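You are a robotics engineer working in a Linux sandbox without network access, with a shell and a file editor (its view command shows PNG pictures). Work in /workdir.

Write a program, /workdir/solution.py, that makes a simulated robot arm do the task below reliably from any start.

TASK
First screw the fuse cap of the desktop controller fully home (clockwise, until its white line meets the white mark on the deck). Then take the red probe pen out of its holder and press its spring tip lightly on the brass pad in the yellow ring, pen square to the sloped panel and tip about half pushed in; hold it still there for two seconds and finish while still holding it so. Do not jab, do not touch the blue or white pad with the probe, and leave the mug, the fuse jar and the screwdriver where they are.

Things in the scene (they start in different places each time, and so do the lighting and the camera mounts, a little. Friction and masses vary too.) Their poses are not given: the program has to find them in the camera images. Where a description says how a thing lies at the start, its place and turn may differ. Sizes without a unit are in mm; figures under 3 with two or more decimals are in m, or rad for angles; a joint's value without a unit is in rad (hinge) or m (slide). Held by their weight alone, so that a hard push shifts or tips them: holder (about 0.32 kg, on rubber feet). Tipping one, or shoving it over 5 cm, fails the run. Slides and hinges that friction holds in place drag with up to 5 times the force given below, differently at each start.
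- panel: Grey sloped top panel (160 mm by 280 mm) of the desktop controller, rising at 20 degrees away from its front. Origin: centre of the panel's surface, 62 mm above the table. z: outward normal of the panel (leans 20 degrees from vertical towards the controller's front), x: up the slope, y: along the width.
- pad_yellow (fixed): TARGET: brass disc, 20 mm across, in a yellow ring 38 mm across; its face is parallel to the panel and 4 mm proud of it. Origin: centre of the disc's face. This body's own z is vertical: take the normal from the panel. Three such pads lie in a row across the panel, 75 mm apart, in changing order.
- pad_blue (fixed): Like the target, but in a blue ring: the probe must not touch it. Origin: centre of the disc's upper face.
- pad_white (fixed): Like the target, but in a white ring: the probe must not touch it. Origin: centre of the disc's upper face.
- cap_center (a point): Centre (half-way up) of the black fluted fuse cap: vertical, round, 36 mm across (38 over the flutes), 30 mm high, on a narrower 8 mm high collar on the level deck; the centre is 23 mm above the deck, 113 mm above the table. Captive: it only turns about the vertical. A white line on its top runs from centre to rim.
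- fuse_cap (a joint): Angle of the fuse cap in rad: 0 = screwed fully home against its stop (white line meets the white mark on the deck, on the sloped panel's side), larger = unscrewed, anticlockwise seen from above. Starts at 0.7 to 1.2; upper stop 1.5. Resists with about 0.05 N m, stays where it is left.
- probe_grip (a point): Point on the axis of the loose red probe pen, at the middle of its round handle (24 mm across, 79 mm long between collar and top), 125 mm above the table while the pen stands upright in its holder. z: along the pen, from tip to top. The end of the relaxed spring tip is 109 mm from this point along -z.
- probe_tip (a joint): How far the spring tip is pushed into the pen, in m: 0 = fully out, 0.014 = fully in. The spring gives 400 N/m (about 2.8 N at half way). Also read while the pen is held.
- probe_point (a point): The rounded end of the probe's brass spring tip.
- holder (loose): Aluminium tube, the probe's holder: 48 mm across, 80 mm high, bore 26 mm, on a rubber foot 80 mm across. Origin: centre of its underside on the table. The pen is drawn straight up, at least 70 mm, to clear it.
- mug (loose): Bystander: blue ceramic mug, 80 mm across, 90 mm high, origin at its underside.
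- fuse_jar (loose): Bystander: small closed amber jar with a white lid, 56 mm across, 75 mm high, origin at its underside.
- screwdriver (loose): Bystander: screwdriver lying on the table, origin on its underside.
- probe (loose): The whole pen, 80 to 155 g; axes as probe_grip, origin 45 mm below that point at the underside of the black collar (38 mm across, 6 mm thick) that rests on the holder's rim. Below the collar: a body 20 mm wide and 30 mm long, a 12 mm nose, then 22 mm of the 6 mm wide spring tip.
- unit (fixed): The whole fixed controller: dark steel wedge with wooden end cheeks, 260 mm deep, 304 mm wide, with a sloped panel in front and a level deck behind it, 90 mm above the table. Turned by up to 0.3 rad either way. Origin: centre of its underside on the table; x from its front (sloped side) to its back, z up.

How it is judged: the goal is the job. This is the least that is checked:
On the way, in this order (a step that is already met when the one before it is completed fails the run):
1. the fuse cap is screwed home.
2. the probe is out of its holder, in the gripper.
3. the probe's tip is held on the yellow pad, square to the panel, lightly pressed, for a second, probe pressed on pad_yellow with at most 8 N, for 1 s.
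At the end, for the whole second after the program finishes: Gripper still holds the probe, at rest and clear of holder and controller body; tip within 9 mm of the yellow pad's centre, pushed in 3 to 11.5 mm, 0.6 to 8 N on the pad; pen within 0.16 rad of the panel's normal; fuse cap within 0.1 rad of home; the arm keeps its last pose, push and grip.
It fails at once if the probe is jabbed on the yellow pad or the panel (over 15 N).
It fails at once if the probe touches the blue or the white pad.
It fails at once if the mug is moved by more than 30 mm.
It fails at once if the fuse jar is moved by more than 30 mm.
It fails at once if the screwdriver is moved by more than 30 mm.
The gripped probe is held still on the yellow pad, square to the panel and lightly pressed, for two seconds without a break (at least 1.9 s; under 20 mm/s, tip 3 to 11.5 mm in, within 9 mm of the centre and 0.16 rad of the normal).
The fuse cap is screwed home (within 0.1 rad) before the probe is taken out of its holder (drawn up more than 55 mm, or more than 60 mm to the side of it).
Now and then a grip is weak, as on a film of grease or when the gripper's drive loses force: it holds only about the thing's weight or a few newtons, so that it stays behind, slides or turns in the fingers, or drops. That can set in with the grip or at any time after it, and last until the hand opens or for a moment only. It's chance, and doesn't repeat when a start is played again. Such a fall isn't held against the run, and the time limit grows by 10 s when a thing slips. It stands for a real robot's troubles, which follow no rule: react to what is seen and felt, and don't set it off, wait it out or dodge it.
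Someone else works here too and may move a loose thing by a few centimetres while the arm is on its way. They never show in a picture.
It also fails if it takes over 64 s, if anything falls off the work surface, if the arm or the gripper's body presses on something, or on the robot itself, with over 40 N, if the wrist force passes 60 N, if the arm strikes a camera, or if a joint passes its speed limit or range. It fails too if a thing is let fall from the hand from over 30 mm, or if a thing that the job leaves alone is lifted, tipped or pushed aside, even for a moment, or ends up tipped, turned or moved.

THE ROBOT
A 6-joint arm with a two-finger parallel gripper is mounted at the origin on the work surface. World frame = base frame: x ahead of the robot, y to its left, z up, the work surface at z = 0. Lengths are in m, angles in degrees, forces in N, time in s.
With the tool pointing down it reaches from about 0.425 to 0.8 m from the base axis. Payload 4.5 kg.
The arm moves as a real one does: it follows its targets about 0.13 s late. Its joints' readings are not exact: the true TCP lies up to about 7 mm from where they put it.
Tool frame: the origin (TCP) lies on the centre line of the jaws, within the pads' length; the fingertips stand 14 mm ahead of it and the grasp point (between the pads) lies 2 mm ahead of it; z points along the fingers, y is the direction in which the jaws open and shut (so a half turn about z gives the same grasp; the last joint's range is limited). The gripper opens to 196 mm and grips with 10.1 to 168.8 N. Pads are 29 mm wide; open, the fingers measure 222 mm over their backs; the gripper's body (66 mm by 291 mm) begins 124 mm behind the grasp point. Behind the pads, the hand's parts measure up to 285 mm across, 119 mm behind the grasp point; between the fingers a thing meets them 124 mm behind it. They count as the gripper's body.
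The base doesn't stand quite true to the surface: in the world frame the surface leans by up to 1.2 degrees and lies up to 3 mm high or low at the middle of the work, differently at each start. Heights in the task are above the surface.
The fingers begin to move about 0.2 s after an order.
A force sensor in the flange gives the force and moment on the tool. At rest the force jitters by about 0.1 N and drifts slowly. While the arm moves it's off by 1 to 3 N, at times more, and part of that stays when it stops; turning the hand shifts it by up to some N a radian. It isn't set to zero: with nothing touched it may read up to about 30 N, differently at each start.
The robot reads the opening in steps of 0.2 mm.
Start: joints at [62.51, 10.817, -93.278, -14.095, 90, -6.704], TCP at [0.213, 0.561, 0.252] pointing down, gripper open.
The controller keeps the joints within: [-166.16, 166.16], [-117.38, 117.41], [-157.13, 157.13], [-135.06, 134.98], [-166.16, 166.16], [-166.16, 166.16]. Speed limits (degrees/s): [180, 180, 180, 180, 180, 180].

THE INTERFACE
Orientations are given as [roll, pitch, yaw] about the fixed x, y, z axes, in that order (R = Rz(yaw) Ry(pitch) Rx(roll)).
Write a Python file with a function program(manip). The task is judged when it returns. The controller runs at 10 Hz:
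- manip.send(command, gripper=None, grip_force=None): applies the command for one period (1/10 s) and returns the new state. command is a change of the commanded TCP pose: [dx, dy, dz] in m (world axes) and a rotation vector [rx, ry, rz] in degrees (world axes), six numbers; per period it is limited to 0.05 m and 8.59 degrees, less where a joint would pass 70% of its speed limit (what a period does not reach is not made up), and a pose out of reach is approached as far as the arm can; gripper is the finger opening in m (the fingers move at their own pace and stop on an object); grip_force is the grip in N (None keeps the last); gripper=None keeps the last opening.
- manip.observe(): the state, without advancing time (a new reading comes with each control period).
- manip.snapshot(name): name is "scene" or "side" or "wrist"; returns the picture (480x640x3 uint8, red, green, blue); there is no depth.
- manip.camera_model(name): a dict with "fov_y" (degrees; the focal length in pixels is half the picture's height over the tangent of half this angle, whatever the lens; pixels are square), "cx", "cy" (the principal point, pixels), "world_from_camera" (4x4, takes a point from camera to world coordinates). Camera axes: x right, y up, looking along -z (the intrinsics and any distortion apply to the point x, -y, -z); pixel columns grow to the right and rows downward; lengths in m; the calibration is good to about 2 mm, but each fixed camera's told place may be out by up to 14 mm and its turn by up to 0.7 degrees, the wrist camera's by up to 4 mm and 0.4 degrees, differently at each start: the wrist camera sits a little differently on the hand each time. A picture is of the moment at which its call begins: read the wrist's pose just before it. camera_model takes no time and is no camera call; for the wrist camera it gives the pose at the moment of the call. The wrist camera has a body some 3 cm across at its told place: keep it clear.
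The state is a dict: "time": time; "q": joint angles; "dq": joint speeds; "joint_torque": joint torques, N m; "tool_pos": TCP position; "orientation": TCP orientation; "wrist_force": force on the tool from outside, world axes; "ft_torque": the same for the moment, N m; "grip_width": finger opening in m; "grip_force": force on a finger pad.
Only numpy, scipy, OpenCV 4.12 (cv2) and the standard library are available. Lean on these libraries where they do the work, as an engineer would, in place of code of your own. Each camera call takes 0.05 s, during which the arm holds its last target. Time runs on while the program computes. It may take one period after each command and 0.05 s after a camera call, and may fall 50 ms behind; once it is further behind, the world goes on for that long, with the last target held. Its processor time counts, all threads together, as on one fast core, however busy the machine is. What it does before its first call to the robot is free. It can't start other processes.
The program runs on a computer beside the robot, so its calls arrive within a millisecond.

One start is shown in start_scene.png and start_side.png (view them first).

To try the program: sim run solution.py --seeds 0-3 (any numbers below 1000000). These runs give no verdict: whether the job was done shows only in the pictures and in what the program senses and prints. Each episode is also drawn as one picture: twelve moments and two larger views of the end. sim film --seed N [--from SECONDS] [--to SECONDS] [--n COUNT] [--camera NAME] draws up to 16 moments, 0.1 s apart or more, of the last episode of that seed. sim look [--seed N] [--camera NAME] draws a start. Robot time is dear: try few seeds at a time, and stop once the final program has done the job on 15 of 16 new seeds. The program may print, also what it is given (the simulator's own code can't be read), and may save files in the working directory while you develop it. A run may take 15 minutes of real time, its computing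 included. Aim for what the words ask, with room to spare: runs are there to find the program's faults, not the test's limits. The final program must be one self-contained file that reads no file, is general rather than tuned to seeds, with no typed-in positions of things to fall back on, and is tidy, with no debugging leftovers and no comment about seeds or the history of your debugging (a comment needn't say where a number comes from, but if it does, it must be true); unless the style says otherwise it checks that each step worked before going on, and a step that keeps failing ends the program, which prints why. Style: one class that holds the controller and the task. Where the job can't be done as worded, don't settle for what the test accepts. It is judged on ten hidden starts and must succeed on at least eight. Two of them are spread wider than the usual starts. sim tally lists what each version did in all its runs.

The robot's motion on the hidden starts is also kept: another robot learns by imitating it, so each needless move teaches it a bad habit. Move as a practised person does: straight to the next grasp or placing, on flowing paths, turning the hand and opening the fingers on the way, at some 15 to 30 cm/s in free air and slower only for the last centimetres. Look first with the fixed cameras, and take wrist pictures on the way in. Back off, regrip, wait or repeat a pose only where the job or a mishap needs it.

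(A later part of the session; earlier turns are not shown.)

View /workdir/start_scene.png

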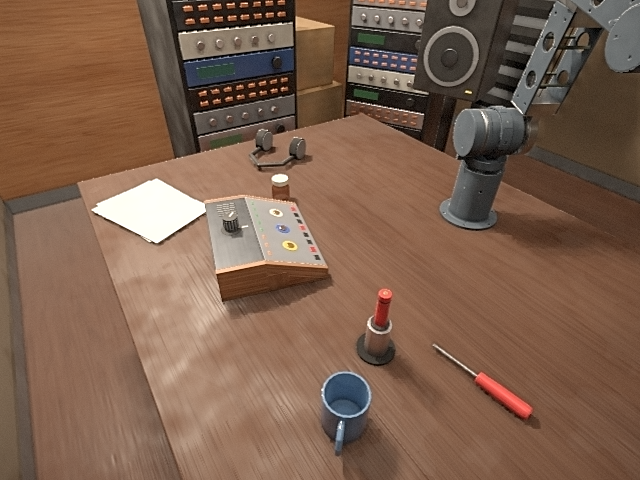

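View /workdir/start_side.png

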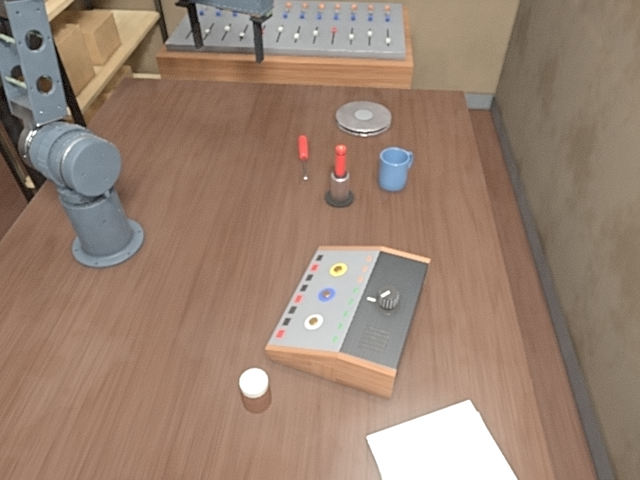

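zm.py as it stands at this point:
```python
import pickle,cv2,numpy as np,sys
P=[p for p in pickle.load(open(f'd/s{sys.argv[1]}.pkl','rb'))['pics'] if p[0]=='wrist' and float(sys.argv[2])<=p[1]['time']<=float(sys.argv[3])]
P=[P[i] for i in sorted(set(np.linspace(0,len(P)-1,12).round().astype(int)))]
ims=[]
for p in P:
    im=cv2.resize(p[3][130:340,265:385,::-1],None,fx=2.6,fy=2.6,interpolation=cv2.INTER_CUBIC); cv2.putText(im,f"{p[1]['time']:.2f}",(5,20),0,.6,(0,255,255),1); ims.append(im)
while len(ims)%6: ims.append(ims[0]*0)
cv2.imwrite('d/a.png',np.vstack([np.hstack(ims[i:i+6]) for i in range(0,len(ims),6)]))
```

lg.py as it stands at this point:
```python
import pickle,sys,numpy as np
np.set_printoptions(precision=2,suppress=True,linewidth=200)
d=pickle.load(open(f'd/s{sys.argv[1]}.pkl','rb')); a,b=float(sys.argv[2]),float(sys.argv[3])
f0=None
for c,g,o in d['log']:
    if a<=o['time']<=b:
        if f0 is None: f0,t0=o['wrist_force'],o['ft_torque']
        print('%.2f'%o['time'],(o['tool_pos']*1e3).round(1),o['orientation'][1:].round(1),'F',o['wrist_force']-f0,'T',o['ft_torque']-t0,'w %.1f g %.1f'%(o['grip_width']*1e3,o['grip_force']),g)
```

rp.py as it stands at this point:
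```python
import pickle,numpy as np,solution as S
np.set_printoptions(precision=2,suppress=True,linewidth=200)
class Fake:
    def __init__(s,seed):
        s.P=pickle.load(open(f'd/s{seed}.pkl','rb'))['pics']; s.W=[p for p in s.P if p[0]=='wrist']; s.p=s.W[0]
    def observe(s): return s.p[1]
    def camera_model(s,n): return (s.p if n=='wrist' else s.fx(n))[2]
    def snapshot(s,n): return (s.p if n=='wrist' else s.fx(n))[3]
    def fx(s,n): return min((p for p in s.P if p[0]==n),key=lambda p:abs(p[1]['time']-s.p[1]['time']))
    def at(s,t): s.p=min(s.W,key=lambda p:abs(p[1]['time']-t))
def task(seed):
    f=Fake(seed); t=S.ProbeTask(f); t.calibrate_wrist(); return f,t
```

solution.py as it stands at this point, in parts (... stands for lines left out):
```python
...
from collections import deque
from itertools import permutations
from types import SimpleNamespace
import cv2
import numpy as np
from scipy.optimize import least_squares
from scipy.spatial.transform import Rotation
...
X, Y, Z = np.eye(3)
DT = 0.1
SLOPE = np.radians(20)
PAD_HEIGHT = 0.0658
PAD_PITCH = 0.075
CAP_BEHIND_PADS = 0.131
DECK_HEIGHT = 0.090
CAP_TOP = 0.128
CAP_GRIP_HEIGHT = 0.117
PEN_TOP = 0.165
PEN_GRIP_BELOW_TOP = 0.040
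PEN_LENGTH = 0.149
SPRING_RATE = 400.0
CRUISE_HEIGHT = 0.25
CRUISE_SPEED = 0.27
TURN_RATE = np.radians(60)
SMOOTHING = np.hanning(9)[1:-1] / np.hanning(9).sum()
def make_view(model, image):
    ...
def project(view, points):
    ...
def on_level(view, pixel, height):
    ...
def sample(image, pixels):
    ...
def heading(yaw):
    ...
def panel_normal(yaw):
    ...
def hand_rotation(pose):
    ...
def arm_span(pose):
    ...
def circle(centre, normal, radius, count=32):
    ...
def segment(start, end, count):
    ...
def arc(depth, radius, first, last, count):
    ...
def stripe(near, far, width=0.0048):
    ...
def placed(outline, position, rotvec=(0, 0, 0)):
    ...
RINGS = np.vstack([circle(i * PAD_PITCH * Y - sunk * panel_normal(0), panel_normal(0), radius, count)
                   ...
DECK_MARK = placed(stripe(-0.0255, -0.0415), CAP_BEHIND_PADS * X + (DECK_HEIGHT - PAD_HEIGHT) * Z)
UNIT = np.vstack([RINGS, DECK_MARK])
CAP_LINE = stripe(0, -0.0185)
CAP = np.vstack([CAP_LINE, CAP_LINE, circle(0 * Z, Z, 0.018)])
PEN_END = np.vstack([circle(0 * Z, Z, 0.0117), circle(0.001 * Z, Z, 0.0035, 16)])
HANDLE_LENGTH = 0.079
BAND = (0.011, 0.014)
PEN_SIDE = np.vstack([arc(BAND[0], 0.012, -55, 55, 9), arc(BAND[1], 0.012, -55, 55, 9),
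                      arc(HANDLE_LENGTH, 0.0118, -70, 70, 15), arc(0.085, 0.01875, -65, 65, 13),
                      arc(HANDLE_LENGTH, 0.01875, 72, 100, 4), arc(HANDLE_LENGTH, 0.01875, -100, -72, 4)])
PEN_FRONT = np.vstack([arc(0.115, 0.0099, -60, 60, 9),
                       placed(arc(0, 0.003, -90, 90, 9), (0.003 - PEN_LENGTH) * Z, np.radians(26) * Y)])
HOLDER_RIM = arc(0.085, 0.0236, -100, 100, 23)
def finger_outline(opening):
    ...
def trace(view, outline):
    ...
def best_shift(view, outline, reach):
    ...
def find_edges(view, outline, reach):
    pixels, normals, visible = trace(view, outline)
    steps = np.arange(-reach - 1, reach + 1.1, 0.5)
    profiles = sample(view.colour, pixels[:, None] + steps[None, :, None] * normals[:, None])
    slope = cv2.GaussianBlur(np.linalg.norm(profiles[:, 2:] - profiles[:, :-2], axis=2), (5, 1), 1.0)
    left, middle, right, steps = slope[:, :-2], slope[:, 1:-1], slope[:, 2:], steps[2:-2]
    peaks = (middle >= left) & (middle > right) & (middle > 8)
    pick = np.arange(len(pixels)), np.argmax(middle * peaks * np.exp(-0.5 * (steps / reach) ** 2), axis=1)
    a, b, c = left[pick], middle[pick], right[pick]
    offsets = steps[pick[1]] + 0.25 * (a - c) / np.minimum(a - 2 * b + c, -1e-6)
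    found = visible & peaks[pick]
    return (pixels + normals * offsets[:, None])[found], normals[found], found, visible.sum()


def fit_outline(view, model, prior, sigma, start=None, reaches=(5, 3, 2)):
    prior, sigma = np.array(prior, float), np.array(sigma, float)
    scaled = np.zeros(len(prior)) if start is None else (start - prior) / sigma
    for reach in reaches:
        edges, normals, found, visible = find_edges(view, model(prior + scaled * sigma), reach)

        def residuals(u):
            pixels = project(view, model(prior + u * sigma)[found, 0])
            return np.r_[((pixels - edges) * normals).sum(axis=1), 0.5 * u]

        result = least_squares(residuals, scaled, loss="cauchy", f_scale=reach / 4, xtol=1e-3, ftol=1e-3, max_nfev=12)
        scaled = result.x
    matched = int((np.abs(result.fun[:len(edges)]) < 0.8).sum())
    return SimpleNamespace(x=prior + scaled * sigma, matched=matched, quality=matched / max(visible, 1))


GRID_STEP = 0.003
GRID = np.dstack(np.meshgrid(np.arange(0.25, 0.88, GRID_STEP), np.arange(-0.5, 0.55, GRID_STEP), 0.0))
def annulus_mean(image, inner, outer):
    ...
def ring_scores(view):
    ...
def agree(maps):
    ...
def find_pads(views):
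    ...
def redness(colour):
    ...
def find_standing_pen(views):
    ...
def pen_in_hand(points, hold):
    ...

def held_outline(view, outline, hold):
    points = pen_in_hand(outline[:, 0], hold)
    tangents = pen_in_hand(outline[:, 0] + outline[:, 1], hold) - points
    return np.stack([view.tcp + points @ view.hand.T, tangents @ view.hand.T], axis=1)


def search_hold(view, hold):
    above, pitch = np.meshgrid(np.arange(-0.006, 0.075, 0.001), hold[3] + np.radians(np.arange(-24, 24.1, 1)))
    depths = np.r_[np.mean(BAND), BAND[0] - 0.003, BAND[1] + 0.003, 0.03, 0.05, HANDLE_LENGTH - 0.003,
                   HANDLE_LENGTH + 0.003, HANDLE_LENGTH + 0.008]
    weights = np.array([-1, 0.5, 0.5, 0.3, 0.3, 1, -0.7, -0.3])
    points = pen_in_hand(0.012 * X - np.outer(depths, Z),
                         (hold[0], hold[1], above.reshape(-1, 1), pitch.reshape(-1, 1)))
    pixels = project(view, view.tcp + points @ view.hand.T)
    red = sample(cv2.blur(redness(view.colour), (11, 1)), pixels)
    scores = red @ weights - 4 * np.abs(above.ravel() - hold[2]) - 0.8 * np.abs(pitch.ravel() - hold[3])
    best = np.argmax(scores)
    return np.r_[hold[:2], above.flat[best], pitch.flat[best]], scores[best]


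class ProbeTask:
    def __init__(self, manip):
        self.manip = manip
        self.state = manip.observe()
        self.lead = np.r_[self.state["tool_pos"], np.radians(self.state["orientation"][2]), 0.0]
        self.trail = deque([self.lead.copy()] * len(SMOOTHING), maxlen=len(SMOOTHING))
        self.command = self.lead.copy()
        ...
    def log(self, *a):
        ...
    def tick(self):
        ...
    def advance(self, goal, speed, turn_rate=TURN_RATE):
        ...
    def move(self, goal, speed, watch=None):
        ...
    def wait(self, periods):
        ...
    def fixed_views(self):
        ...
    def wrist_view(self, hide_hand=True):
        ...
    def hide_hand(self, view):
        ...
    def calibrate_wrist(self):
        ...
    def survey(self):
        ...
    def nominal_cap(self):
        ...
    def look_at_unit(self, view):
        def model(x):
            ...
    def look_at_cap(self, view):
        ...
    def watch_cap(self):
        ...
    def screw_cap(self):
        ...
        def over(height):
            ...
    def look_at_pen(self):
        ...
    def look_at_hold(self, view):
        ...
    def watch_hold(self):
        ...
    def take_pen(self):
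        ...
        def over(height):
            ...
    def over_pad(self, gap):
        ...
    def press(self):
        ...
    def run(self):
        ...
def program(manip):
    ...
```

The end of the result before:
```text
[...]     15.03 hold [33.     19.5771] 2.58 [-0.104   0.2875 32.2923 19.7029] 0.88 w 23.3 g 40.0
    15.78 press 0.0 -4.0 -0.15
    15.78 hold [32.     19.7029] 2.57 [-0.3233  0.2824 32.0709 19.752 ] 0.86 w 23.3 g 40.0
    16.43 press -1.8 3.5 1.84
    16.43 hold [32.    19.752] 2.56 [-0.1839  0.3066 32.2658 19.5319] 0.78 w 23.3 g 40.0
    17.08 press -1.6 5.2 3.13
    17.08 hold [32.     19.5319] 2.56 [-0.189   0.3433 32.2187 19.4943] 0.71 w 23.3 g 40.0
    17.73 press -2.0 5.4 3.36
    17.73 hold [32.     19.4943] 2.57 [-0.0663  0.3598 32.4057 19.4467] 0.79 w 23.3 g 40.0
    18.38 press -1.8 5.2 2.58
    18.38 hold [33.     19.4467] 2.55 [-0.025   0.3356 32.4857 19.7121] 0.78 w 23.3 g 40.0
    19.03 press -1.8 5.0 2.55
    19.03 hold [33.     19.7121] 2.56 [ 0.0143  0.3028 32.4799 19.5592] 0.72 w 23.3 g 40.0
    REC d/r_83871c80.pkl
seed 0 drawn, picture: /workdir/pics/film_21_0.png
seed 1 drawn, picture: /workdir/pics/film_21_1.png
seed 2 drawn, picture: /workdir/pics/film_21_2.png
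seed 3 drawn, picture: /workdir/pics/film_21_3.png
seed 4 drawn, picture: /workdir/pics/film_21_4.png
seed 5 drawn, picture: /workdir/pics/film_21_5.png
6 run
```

```bash
cd /workdir; python3 zm.py 1 10 23; cp d/a.png d/b.png; python3 zm.py 4 9.8 23; grep unit d/s4.txt d/s1.txt; python3 lg.py 0 4.4 7.6; python3 lg.py 5 12.4 13.6
```

View /workdir/d/a.png

View /workdir/d/b.png

```text
d/s4.txt:    3.37 unit [  7. -13.] 0.61 [ 0.5156 -0.0215  0.0684 -0.2313] 101 0.95
d/s4.txt:    3.62 unit [0. 0.] 0.71 [ 0.5148 -0.0217  0.067  -0.2359] 134 0.9
d/s4.txt:    4.07 unit [1. 0.] 0.73 [ 0.5149 -0.0221  0.0668 -0.2356] 128 0.88
d/s4.txt:    4.32 unit [1. 0.] 0.73 [ 0.515  -0.0222  0.0668 -0.2353] 114 0.9
d/s4.txt:    13.57 unit [-4. -1.] 0.6 [ 0.5145 -0.0208  0.0623 -0.2427] 83 0.81
d/s4.txt:    13.82 unit [ 0. -1.] 0.65 [ 0.5156 -0.0195  0.0653 -0.2378] 107 0.74
d/s4.txt:    14.07 unit [0. 0.] 0.7 [ 0.5158 -0.0196  0.0664 -0.237 ] 118 0.82
d/s4.txt:    14.32 unit [0. 0.] 0.71 [ 0.516  -0.0196  0.0671 -0.2371] 133 0.89
d/s4.txt:    14.77 unit [0. 0.] 0.72 [ 0.5161 -0.02    0.0673 -0.237 ] 147 0.9
d/s4.txt:    15.02 unit [0. 0.] 0.7 [ 0.5162 -0.0202  0.0674 -0.2369] 148 0.89
d/s4.txt:    15.27 unit [0. 0.] 0.71 [ 0.5162 -0.0203  0.0675 -0.2372] 143 0.89
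d/s1.txt:    3.20 unit [-11. -10.] 0.55 [0.521  0.0145 0.0662 0.2869] 108 0.9
d/s1.txt:    3.45 unit [0. 0.] 0.78 [0.5208 0.0141 0.0654 0.2856] 129 0.86
d/s1.txt:    3.90 unit [0. 0.] 0.77 [0.5209 0.0139 0.0653 0.2851] 119 0.87
d/s1.txt:    4.15 unit [0. 0.] 0.77 [0.5211 0.0139 0.0656 0.2861] 109 0.91
d/s1.txt:    13.55 unit [-4. -1.] 0.75 [0.5199 0.0155 0.0617 0.2859] 132 0.83
d/s1.txt:    13.80 unit [ 0. -1.] 0.74 [0.5202 0.0158 0.0625 0.2841] 142 0.85
d/s1.txt:    14.05 unit [0. 0.] 0.75 [0.5205 0.016  0.0638 0.2834] 140 0.83
d/s1.txt:    14.30 unit [0. 0.] 0.74 [0.5206 0.016  0.0648 0.2823] 149 0.89
d/s1.txt:    14.75 unit [1. 0.] 0.73 [0.5208 0.0156 0.0652 0.2824] 139 0.83
d/s1.txt:    15.20 unit [0. 0.] 0.72 [0.5208 0.0154 0.065  0.2817] 135 0.84
4.42 [588.7 -57.9 145.9] [ 0.  77.8] F [0. 0. 0.] T [0. 0. 0.] w 65.0 g 0.0 0.065
4.53 [588.9 -57.6 137.1] [ 0.  77.8] F [0.79 0.29 0.07] T [-0.04  0.03  0.02] w 65.0 g 0.0 0.065
4.62 [589.  -57.4 130. ] [ 0.  77.8] F [ 0.44 -0.86 -0.16] T [-0.03  0.04  0.04] w 65.0 g 0.0 0.065
4.72 [589.  -57.3 125.3] [ 0.  77.8] F [ 0.6  -0.14 -0.03] T [-0.01  0.03  0.01] w 65.0 g 0.0 0.065
4.83 [589.1 -57.3 122.8] [ 0.  77.8] F [ 0.27 -0.31 -0.46] T [-0.02  0.02  0.03] w 65.0 g 0.0 0.02
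4.92 [589.2 -57.3 121.9] [ 0.  77.8] F [ 0.37 -0.35 -0.02] T [-0.03  0.02  0.02] w 65.0 g 0.0 0.02
5.03 [589.3 -57.3 121.6] [ 0.  77.8] F [ 0.14 -0.22 -0.08] T [-0.02  0.02  0.03] w 51.2 g 0.0 0.02
5.12 [589.5 -57.3 121.7] [-0.  77.8] F [ 5.96 -1.55 -5.29] T [-0.51 -1.7   0.04] w 35.6 g 20.0 0.02
5.22 [589.5 -57.3 121.7] [-0.  77.8] F [ 5.24 -1.92 -2.58] T [-0.42 -1.28  0.1 ] w 35.6 g 35.0 0.02
5.33 [589.5 -57.3 121.7] [-0.  77.6] F [ 5.84 -1.9  -3.28] T [-0.44 -1.41  0.25] w 35.6 g 35.0 0.02
5.42 [589.6 -57.3 121.7] [-0.  76.7] F [ 6.58 -2.37 -3.68] T [-0.48 -1.65  0.28] w 35.6 g 35.0 0.02
5.53 [589.6 -57.3 121.7] [-0.  74.9] F [ 7.7  -3.06 -2.6 ] T [-0.54 -1.79  0.27] w 35.6 g 35.0 0.02
5.62 [589.7 -57.3 121.7] [-0. 72.] F [ 9.36 -2.48 -4.14] T [-0.68 -2.28  0.28] w 35.6 g 35.0 0.02
5.72 [589.8 -57.4 121.7] [-0.  67.9] F [13.85 -4.94 -4.12] T [-0.96 -2.89  0.28] w 35.6 g 35.0 0.02
5.83 [589.9 -57.4 121.7] [-0.  63.2] F [15.62 -6.11 -6.44] T [-1.32 -3.45  0.3 ] w 35.6 g 35.0 0.02
5.92 [590.  -57.5 121.7] [-0.  58.2] F [18.58 -7.15 -6.87] T [-1.61 -3.92  0.31] w 35.6 g 35.0 0.02
6.03 [590.1 -57.6 121.7] [-0.  53.1] F [19.75 -7.09 -8.46] T [-1.75 -4.31  0.28] w 35.6 g 35.0 0.02
6.12 [590.2 -57.7 121.7] [-0.  47.9] F [ 21.54  -8.65 -10.15] T [-1.94 -4.62  0.29] w 35.6 g 35.0 0.02
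6.22 [590.3 -57.7 121.7] [-0.  42.9] F [ 22.21 -11.38 -10.73] T [-2.1  -4.82  0.3 ] w 35.6 g 35.0 0.02
6.33 [590.4 -57.9 121.7] [-0. 38.] F [ 22.69 -11.23  -9.66] T [-2.15 -4.8   0.3 ] w 35.6 g 35.0 0.02
6.42 [590.5 -57.9 121.7] [-0.  33.7] F [ 22.1  -11.71 -10.98] T [-2.24 -4.57  0.3 ] w 35.6 g 35.0 0.02
6.53 [590.6 -58.  121.7] [-0.1 30.1] F [ 21.57 -12.97  -9.98] T [-2.23 -4.22  0.28] w 35.6 g 35.0 0.02
6.62 [590.7 -58.1 121.7] [-0.1 27.3] F [ 19.66 -12.12  -8.  ] T [-2.17 -3.62  0.28] w 35.6 g 35.0 0.02
6.72 [590.7 -58.2 121.7] [-0.1 25.3] F [ 18.72 -11.92  -6.55] T [-2.05 -2.93  0.25] w 35.6 g 35.0 0.02
6.83 [590.8 -58.2 121.7] [-0.  23.9] F [ 16.79 -12.02  -5.4 ] T [-2.   -2.51  0.27] w 35.6 g 35.0 0.02
6.92 [590.8 -58.2 121.7] [-0.  22.9] F [ 14.44 -10.76  -3.49] T [-1.76 -2.    0.25] w 35.6 g 35.0 0.02
7.03 [590.9 -58.3 121.7] [-0.  22.1] F [ 13.26 -11.4   -2.84] T [-1.65 -1.54  0.26] w 35.6 g 35.0 0.02
7.12 [590.9 -58.3 121.7] [-0.  21.4] F [ 11.1  -11.16  -0.55] T [-1.66 -1.05  0.68] w 35.6 g 35.0 0.02
7.22 [590.9 -58.3 121.6] [-0.  20.9] F [ 10.57 -10.73  -0.03] T [-1.62 -0.73  0.97] w 35.6 g 35.0 0.065
7.33 [590.9 -58.3 121.6] [-0.  20.7] F [ 10.9  -10.9   -0.03] T [-1.61 -0.72  1.08] w 35.6 g 35.0 0.065
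7.42 [590.7 -57.6 121.3] [-0.  20.5] F [ 7.35 -4.   -0.09] T [-0.18 -0.15  0.  ] w 49.2 g 0.0 0.065
7.53 [590.1 -57.5 121.2] [ 0.1 20.5] F [ 8.14 -4.27 -0.88] T [-0.21 -0.19 -0.  ] w 62.8 g 0.0 0.065
12.43 [472.2 154.8 134.2] [20.1 11.2] F [0. 0. 0.] T [0. 0. 0.] w 23.3 g 39.8 0.0
12.58 [472.9 154.9 145.9] [20.  11.2] F [ 0.03 -0.21  0.45] T [0.05 0.05 0.03] w 23.3 g 39.8 0.0
12.68 [472.6 154.8 156.9] [20.1 11.2] F [-0.74 -0.79 -0.2 ] T [0.01 0.06 0.02] w 23.3 g 39.8 0.0
12.83 [473.1 154.9 174.5] [20.  11.2] F [ 0.74  0.34 -0.12] T [0.02 0.03 0.01] w 23.3 g 39.8 0.0
12.93 [472.8 154.8 187.6] [20.  11.2] F [ 0.4  -0.65  0.12] T [ 0.03  0.05 -0.01] w 23.3 g 39.8 0.0
13.03 [473.1 154.7 203. ] [20.  11.2] F [-1.08 -0.19  1.36] T [0.   0.06 0.02] w 23.8 g 8.9 0.0
13.13 [473.6 153.6 217.9] [19.8 11. ] F [-0.44  2.25  0.1 ] T [ 0.18  0.04 -0.05] w 23.3 g 39.9 0.0
13.28 [475.5 148.8 233.1] [19.  10.4] F [-0.12  2.16 -0.05] T [ 0.14  0.1  -0.05] w 23.3 g 40.0 0.0
13.38 [478.5 140.6 240.4] [17.8  9.2] F [-1.38  2.4   2.17] T [ 0.17  0.25 -0.08] w 23.3 g 40.0 0.0
13.53 [485.4 123.4 246.9] [15.   6.8] F [-1.08  2.51  2.41] T [ 0.21  0.38 -0.14] w 23.3 g 40.0 0.0
```

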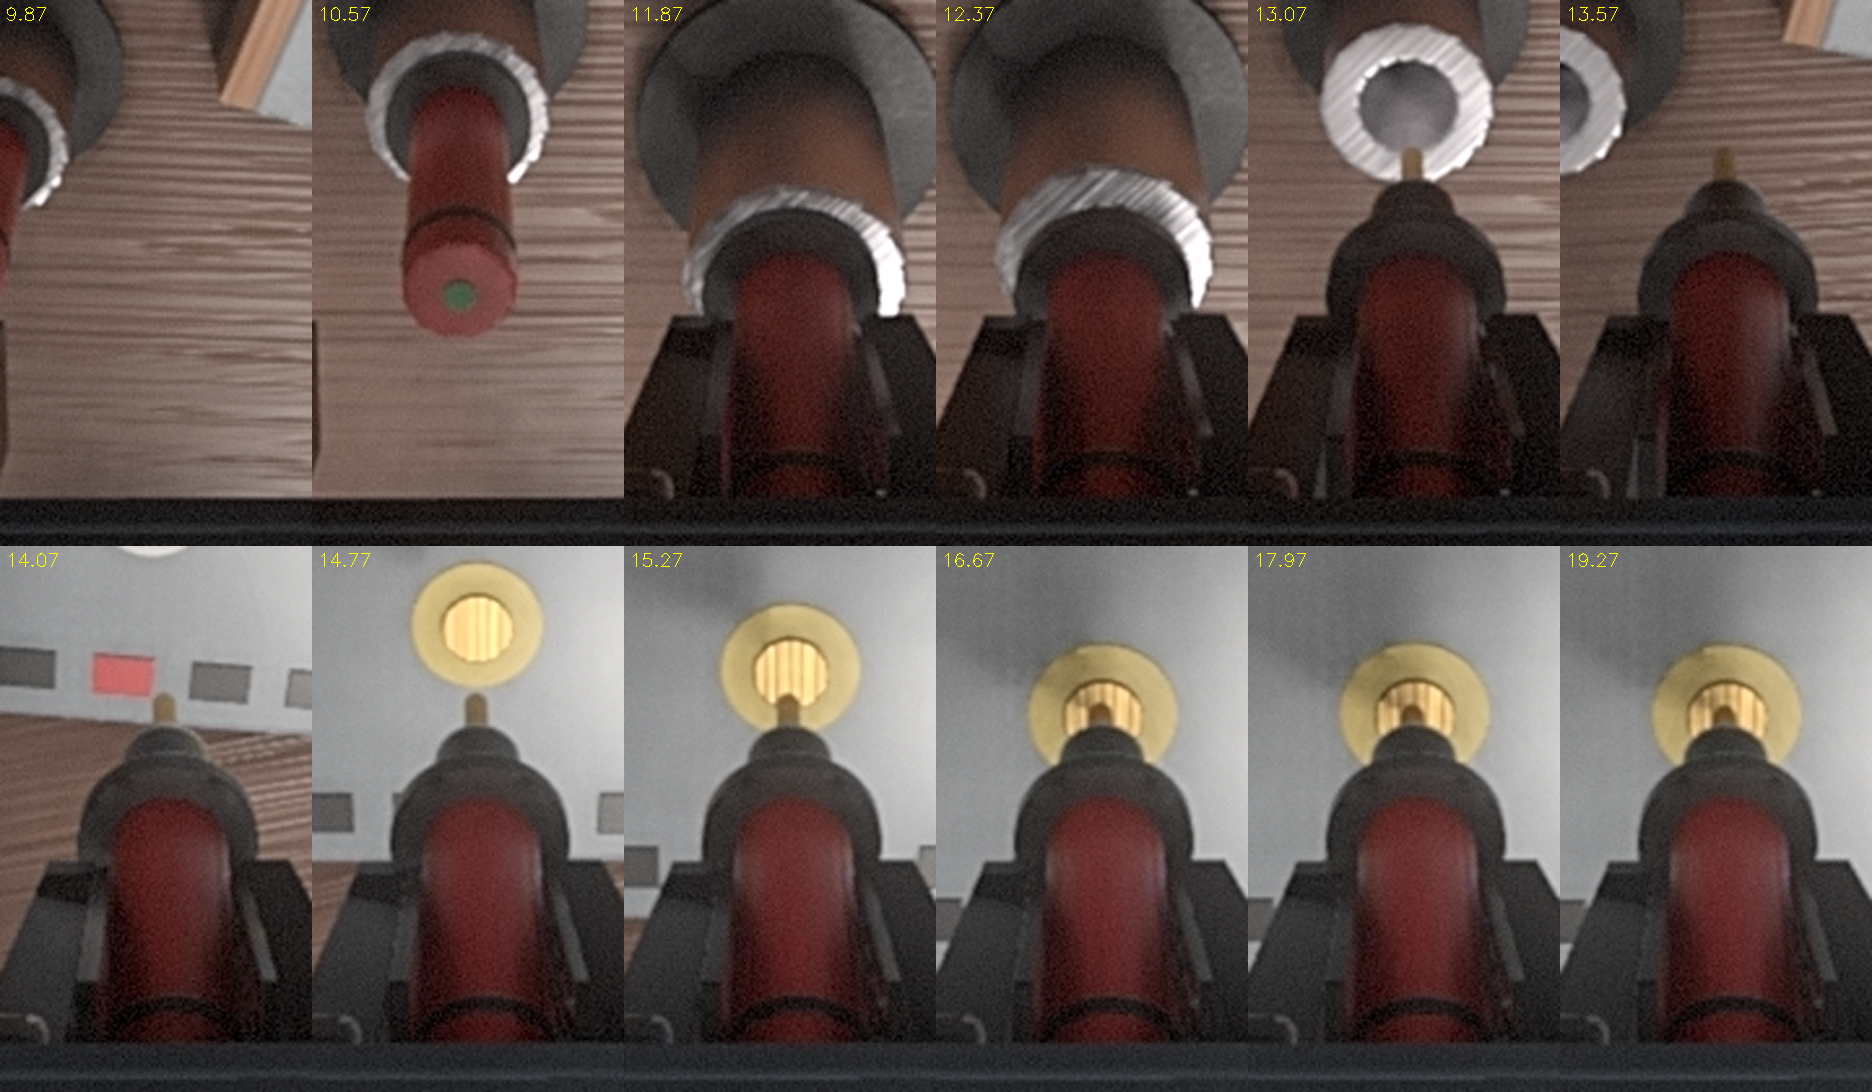

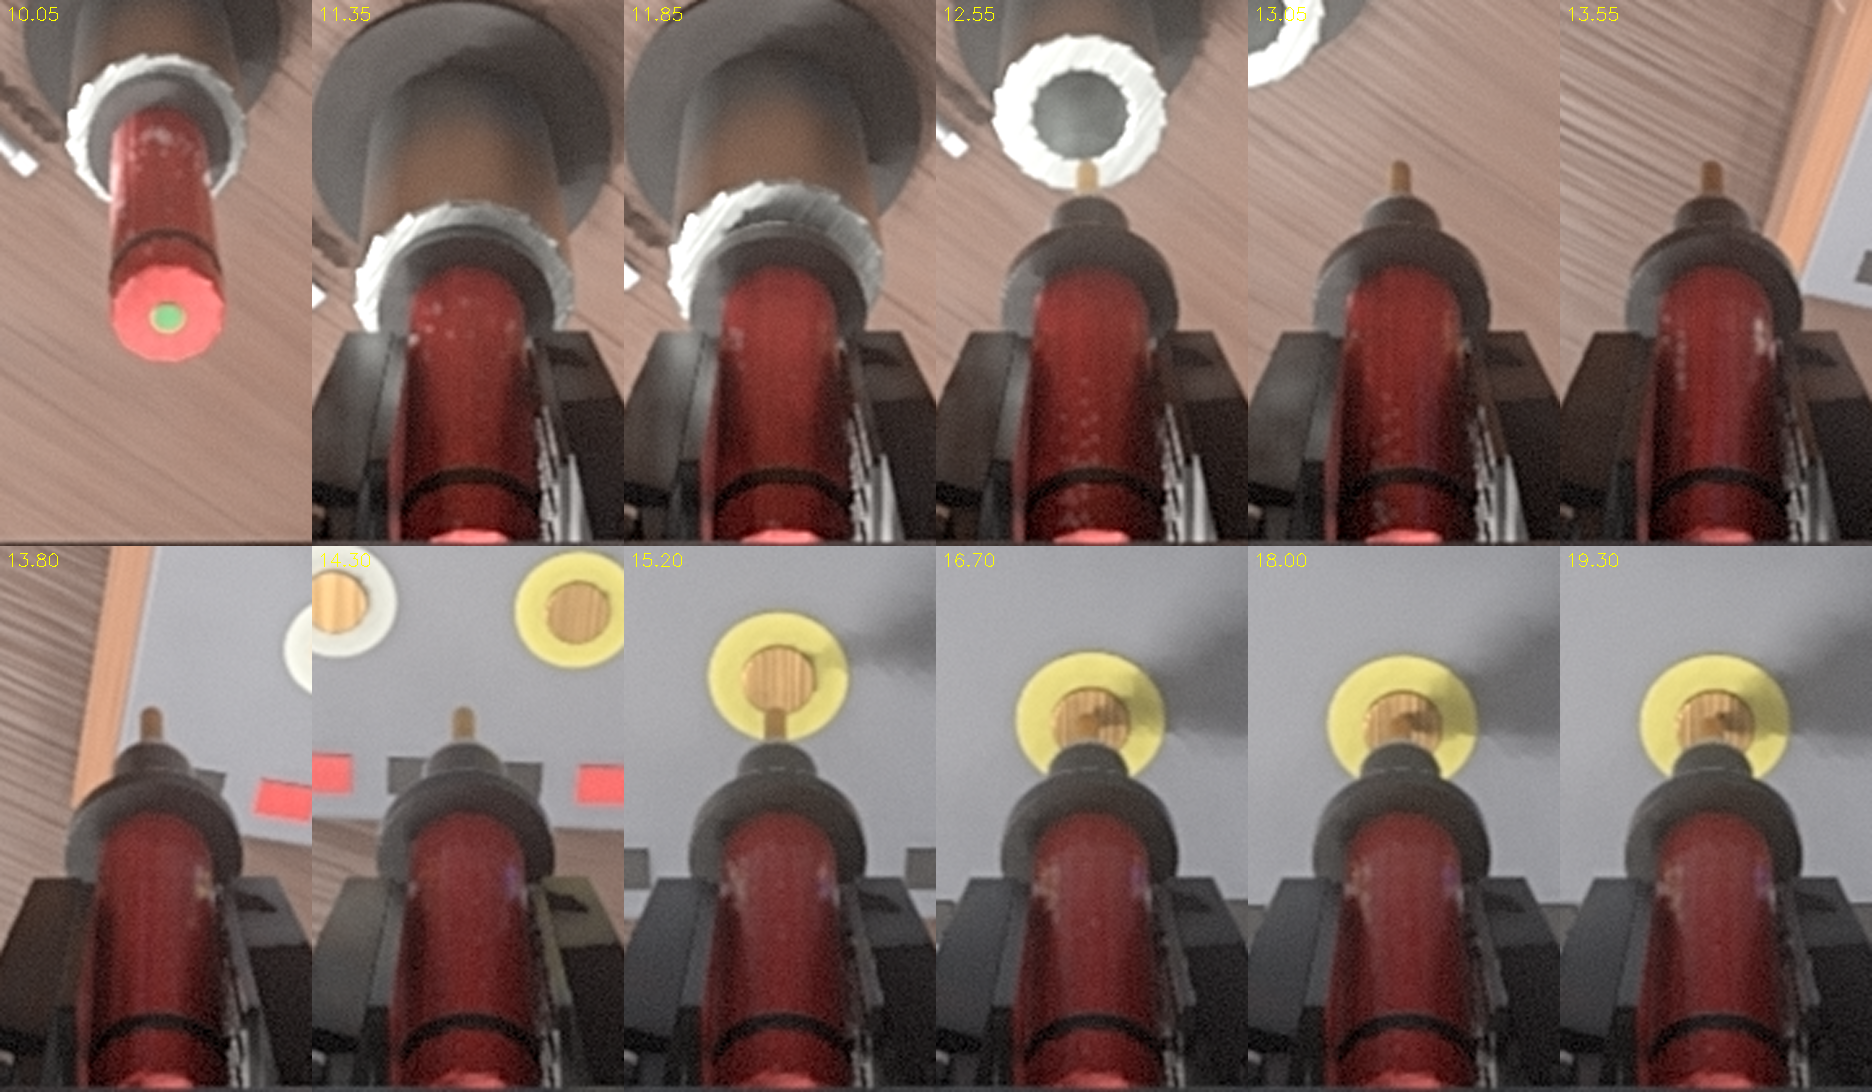

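```bash
cd /workdir; python3 - <<'E'
s=open('solution.py').read()
s=s.replace('''            return np.r_[((pixels - edges) * normals).sum(axis=1), 0.5 * u]

        result = least_squares(residuals, scaled, loss="cauchy", f_scale=reach / 4, xtol=1e-3, ftol=1e-3, max_nfev=12)
''','''            misses = ((pixels - edges) * normals).sum(axis=1)
            return np.r_[misses / np.sqrt(1 + (2 * misses / reach) ** 2), u]

        result = least_squares(residuals, scaled, xtol=1e-3, ftol=1e-3, max_nfev=12)
''').replace("< 0.8).sum())","< 0.63).sum())")
s=s.replace('''    profiles = sample(view.colour, pixels[:, None] + steps[None, :, None] * normals[:, None])
''','''    across = pixels[:, None] + steps[None, :, None] * normals[:, None]
    along = normals[:, None, ::-1] * [1, -1]
    profiles = 16 * np.sqrt(np.mean([sample(view.colour, across + i * along) for i in (-1, 0, 1)], axis=0))
''')
a=s.index('def search_hold'); b=s.index('class ProbeTask')
s=s[:a]+'''def search_hold(view, hold):
    above, pitch = np.meshgrid(np.arange(-0.006, 0.075, 0.001), hold[3] + np.radians(np.arange(-24, 24.1, 1)))
    depths = np.r_[np.mean(BAND), BAND[0] - 0.002, BAND[1] + 0.002, 0.03, 0.05, HANDLE_LENGTH - 0.002,
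                   HANDLE_LENGTH + 0.002, HANDLE_LENGTH + 0.008]
    weights = np.array([-1, 0.5, 0.5, 0.2, 0.2, 1, -0.8, -0.2])
    points = pen_in_hand(0.012 * X - np.outer(depths, Z),
                         (hold[0], hold[1], above.reshape(-1, 1), pitch.reshape(-1, 1)))
    red, green, _ = cv2.split(sample(cv2.blur(view.colour, (11, 1)), project(view, view.tcp + points @ view.hand.T)))
    scores = np.clip(np.log((red + 12) / (green + 12)), 0, 0.8) @ weights
    best = np.argmax(scores - 2 * np.abs(above.ravel() - hold[2]) - 0.4 * np.abs(pitch.ravel() - hold[3]))
    return np.r_[hold[:2], above.flat[best], pitch.flat[best]], scores[best]


'''+s[b:]
open('solution.py','w').write(s)
E
cat > t.py <<'E'
from rp import *; from solution import *; import time
for seed in (0,1,2,3,4,5,7):
    f,t=task(seed); print('seed',seed,t.mount*1e3)
    hold=np.array([0,0,.04,SLOPE]); outline = np.vstack([PEN_SIDE, PEN_FRONT]); o=[]
    for p in f.W:
        if p[1]['grip_width']>.025: continue
        f.p=p; v=t.wrist_view(hide_hand=False); t0=time.time()
        st,sc=search_hold(v,hold)
        r=max((fit_outline(v,lambda x:held_outline(v,outline,x),np.r_[0,0,s[2:]],[.0007,.001,.003,.05],reaches=(3,2)) for s in(st,hold)),key=lambda r:r.quality)
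        hold=r.x; o.append(np.r_[r.x*[1e3,1e3,1e3,57.3],r.quality*100,sc*10,st[2]*1e3,st[3]*57.3])
    np.set_printoptions(precision=1); print(np.array(o).T[[0,2,3,4,5,6,7]],time.time()-t0)
E
python3 t.py
```

```text
0.23 mount [ 0. -0.  0.] 0.6911764705882353
seed 0 [ 3.49 -0.32  3.34]
[[-0.2 -0.2 -0.2 -0.2 -0.2 -0.2 -0.2 -0.1 -0.2 -0.2 -0.2 -0.3 -0.2 -0.1 -0.1 -0.1 -0.  -0.1]
 [39.2 39.3 39.1 39.3 38.9 38.9 39.1 39.1 39.1 39.2 39.2 39.  39.2 39.2 39.4 39.3 39.5 39.3]
 [19.6 19.8 19.8 19.5 19.9 19.8 19.6 19.3 19.2 19.4 19.4 19.3 19.6 19.3 19.4 19.3 19.3 19.3]
 [58.3 62.5 51.4 65.3 61.1 66.7 63.9 69.4 69.4 69.4 68.1 70.8 63.9 58.3 66.7 61.1 63.9 63.9]
 [10.7 11.1 10.8 10.6 11.7 11.4 12.3 13.2 13.2 13.3 13.3 13.  13.5 13.2 13.  13.5 13.7 13.4]
 [39.  39.  39.  39.  38.  38.  38.  38.  38.  38.  38.  38.  38.  38.  39.  38.  38.  39. ]
 [20.  20.6 20.8 20.8 21.5 20.9 20.8 21.6 21.3 21.2 21.4 21.4 21.3 21.6 20.3 21.4 21.3 20.3]] 0.02156996726989746
0.35 mount [0. 0. 0.] 0.8676470588235294
seed 1 [2.8 3.  2.9]
[[-0.  -0.  -0.   0.   0.  -0.  -0.1 -0.1 -0.  -0.1 -0.1 -0.1 -0.  -0.1 -0.1  0.2  0.1  0.1  0.   0. ]
 [40.6 40.6 40.4 40.4 40.4 40.5 40.2 40.3 40.1 40.3 40.3 40.2 40.3 40.1 40.2 40.7 40.6 40.5 40.5 40.5]
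 [19.  19.1 18.9 18.7 18.7 18.7 18.7 18.9 18.8 18.8 18.8 18.7 18.7 18.8 18.7 18.4 18.6 18.6 18.6 18.7]
 [66.7 68.1 56.9 62.5 65.3 62.5 66.7 68.1 76.4 77.8 80.6 75.  77.8 84.7 75.  77.8 75.  75.  75.  70.8]
 [ 9.5  9.7  9.5  9.6  9.1 10.  10.1 10.6 10.5 10.6 10.9 10.6 11.  10.8 10.8 10.8 11.2 11.1 11.1 11.2]
 [41.  41.  41.  41.  41.  41.  40.  40.  40.  41.  40.  40.  40.  40.  40.  41.  41.  41.  41.  41. ]
 [18.  18.  18.1 18.9 18.7 18.7 18.7 19.7 18.9 18.8 18.8 18.8 18.7 18.7 18.8 18.7 18.4 18.6 18.6 18.6]] 0.026337623596191406
0.33 mount [ 0. -0.  0.] 0.7647058823529411
seed 2 [ 3.8 -0.8  1.6]
[[-0.1 -0.1 -0.1 -0.1 -0.2 -0.2 -0.1  0.   0.   0.   0.  -0.1 -0.1 -0.1 -0.1 -0.1 -0.2 -0.2 -0.  -0.1 -0.  -0.  -0.1]
 [40.3 40.2 40.2 40.3 40.1 40.  40.4 40.4 40.6 40.5 40.5 40.3 40.3 40.6 40.2 40.3 40.2 40.1 40.6 40.6 40.7 40.6 40.7]
 [20.4 20.4 20.8 20.4 20.5 20.3 20.2 20.  20.1 20.  19.9 20.  19.9 20.1 20.  19.9 20.3 20.1 19.9 19.8 19.8 19.9 19.8]
 [66.7 65.3 69.4 59.7 84.7 73.6 77.8 72.2 62.5 68.1 62.5 79.2 75.  70.8 76.4 76.4 66.7 72.2 70.8 62.5 62.5 62.5 61.1]
 [11.  11.  10.9 11.  11.1 11.1 11.2 11.7 12.4 12.8 13.  12.7 12.7 12.9 12.8 12.9 12.9 13.1 12.8 13.  13.1 12.9 12.9]
 [39.  39.  39.  39.  39.  39.  40.  40.  41.  41.  41.  41.  41.  40.  41.  40.  40.  40.  40.  40.  40.  40.  40. ]
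 [22.  21.4 22.4 21.8 21.4 22.5 21.3 21.2 20.  20.1 20.  19.9 20.  20.9 20.1 21.  20.9 20.3 21.1 20.9 20.8 20.8 20.9]] 0.017925500869750977
0.36 mount [0. 0. 0.] 0.9558823529411765
seed 3 [0.8 0.2 3.9]
[[-0.1 -0.2 -0.1 -0.3 -0.1 -0.1 -0.2 -0.2 -0.3 -0.3 -0.3 -0.3 -0.3 -0.  -0.2 -0.3 -0.2 -0.1 -0.2 -0.2 -0.4]
 [38.7 38.8 38.5 38.5 38.4 38.7 38.4 38.3 38.2 38.3 38.3 38.4 38.5 38.7 38.7 38.2 38.6 38.7 38.7 38.7 37.9]
 [19.9 20.1 20.5 20.1 20.1 20.1 20.2 20.2 20.2 20.3 20.2 20.2 20.2 20.1 20.  20.5 20.  19.9 20.  19.9 20.8]
 [63.9 61.1 59.7 66.7 77.8 72.2 80.6 81.9 80.6 81.9 80.6 72.2 73.6 75.  70.8 62.5 66.7 56.9 61.1 58.3 61.1]
 [13.8 13.6 12.6 13.2 12.8 13.1 13.  12.6 12.5 12.3 12.3 12.3 12.  11.9 12.3 12.4 12.4 12.4 12.4 12.3 12.4]
 [46.  46.  39.  39.  38.  39.  39.  38.  38.  38.  38.  38.  38.  38.  38.  38.  38.  38.  38.  38.  38. ]
 [32.  31.9 20.1 20.5 21.1 20.1 20.1 21.2 21.2 21.2 21.3 21.2 21.2 21.2 22.1 22.  21.5 21.  21.9 21.  21.9]] 0.015539169311523438
0.32 mount [ 0.  0. -0.] 0.7647058823529411
seed 4 [ 0.3  0.1 -0.4]
[[ 0.1  0.1  0.1  0.4  0.5  0.3  0.4  0.3  0.4  0.5  0.5  0.4  0.5  0.3  0.3  0.3  0.3  0.3  0.3]
 [40.8 40.9 40.7 41.7 41.3 41.7 41.7 41.5 41.6 41.4 41.5 41.5 41.4 41.4 41.3 41.3 41.4 41.3 41.3]
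 [19.7 19.8 19.9 19.6 19.5 19.7 19.6 19.7 19.4 19.4 19.4 19.4 19.3 19.4 19.6 19.7 19.8 19.7 19.4]
 [61.1 56.9 55.6 77.8 76.4 69.4 70.8 73.6 77.8 86.1 69.4 77.8 80.6 76.4 70.8 75.  65.3 69.4 66.7]
 [ 8.9  8.7  8.6  8.6  8.9  9.3 10.2 11.1 11.7 11.2 10.9 10.7 10.8 11.3 11.5 11.6 11.3 11.1 10.9]
 [41.  41.  41.  42.  42.  42.  42.  42.  42.  42.  42.  42.  42.  42.  42.  42.  42.  42.  42. ]
 [20.  19.7 19.8 18.9 19.6 19.5 19.7 18.6 18.7 19.4 19.4 19.4 19.4 19.3 19.4 19.6 19.7 19.8 19.7]] 0.015332937240600586
0.33 mount [-0. -0.  0.] 0.75
seed 5 [-2.2 -0.7  0.7]
[[-0.1 -0.1 -0.1 -0.1 -0.2  0.  -0.  -0.1 -0.2 -0.1 -0.2 -0.3 -0.1 -0.1 -0.1 -0.1 -0.1]
 [40.1 39.8 39.8 39.8 32.7 32.7 32.6 32.4 32.4 32.5 32.3 32.3 32.5 32.4 32.5 32.6 32.4]
 [19.9 19.7 19.7 19.7 19.9 19.6 19.6 19.6 19.6 19.6 19.6 19.7 19.4 19.4 19.5 19.6 19.5]
 [59.7 62.5 54.2 77.8 79.2 83.3 76.4 87.5 87.5 86.1 86.1 84.7 77.8 72.2 75.  75.  73.6]
 [12.3 12.6 12.9 12.8 12.2 11.8 13.  12.9 13.1 13.1 13.  13.3 13.6 13.3 13.2 13.1 13.2]
 [39.  45.  39.  45.  33.  32.  33.  33.  32.  32.  32.  32.  32.  32.  32.  33.  32. ]
 [20.  28.9 19.7 28.7 19.7 19.9 19.6 19.6 19.6 19.6 19.6 19.6 19.7 19.4 19.4 20.5 19.6]] 0.023487091064453125
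0.26 mount [0. 0. 0.] 0.8382352941176471
seed 7 [1.5 0.8 3.3]
[[ 0.   0.  -0.1  0.2 -0.1  0.2  0.3  0.2  0.2  0.2  0.1  0.1 -0.   0.1  0.2 -0.   0.1 -0.1]
 [38.7 38.7 38.6 38.8 38.4 38.8 38.8 38.8 39.  39.  39.  38.9 38.9 39.  39.2 38.8 39.  38.3]
 [20.7 20.6 20.9 20.9 21.1 20.7 20.6 20.8 20.5 20.4 20.5 20.5 20.5 20.5 20.4 20.6 20.4 21.3]
 [59.7 61.1 70.8 66.7 65.3 69.4 62.5 66.7 73.6 75.  83.3 81.9 79.2 79.2 68.1 77.8 69.4 66.7]
 [14.2 13.8 13.6 13.9 14.1 13.6 13.2 13.4 13.1 13.  13.2 13.6 13.7 13.7 13.8 13.8 13.6 13.9]
 [39.  39.  39.  39.  39.  38.  39.  39.  39.  39.  38.  38.  38.  38.  38.  38.  38.  38. ]
 [21.  20.7 20.6 20.9 20.9 22.1 20.7 21.6 20.8 21.5 22.4 22.5 22.5 22.5 22.5 22.4 22.6 22.4]] 0.02117753028869629
```

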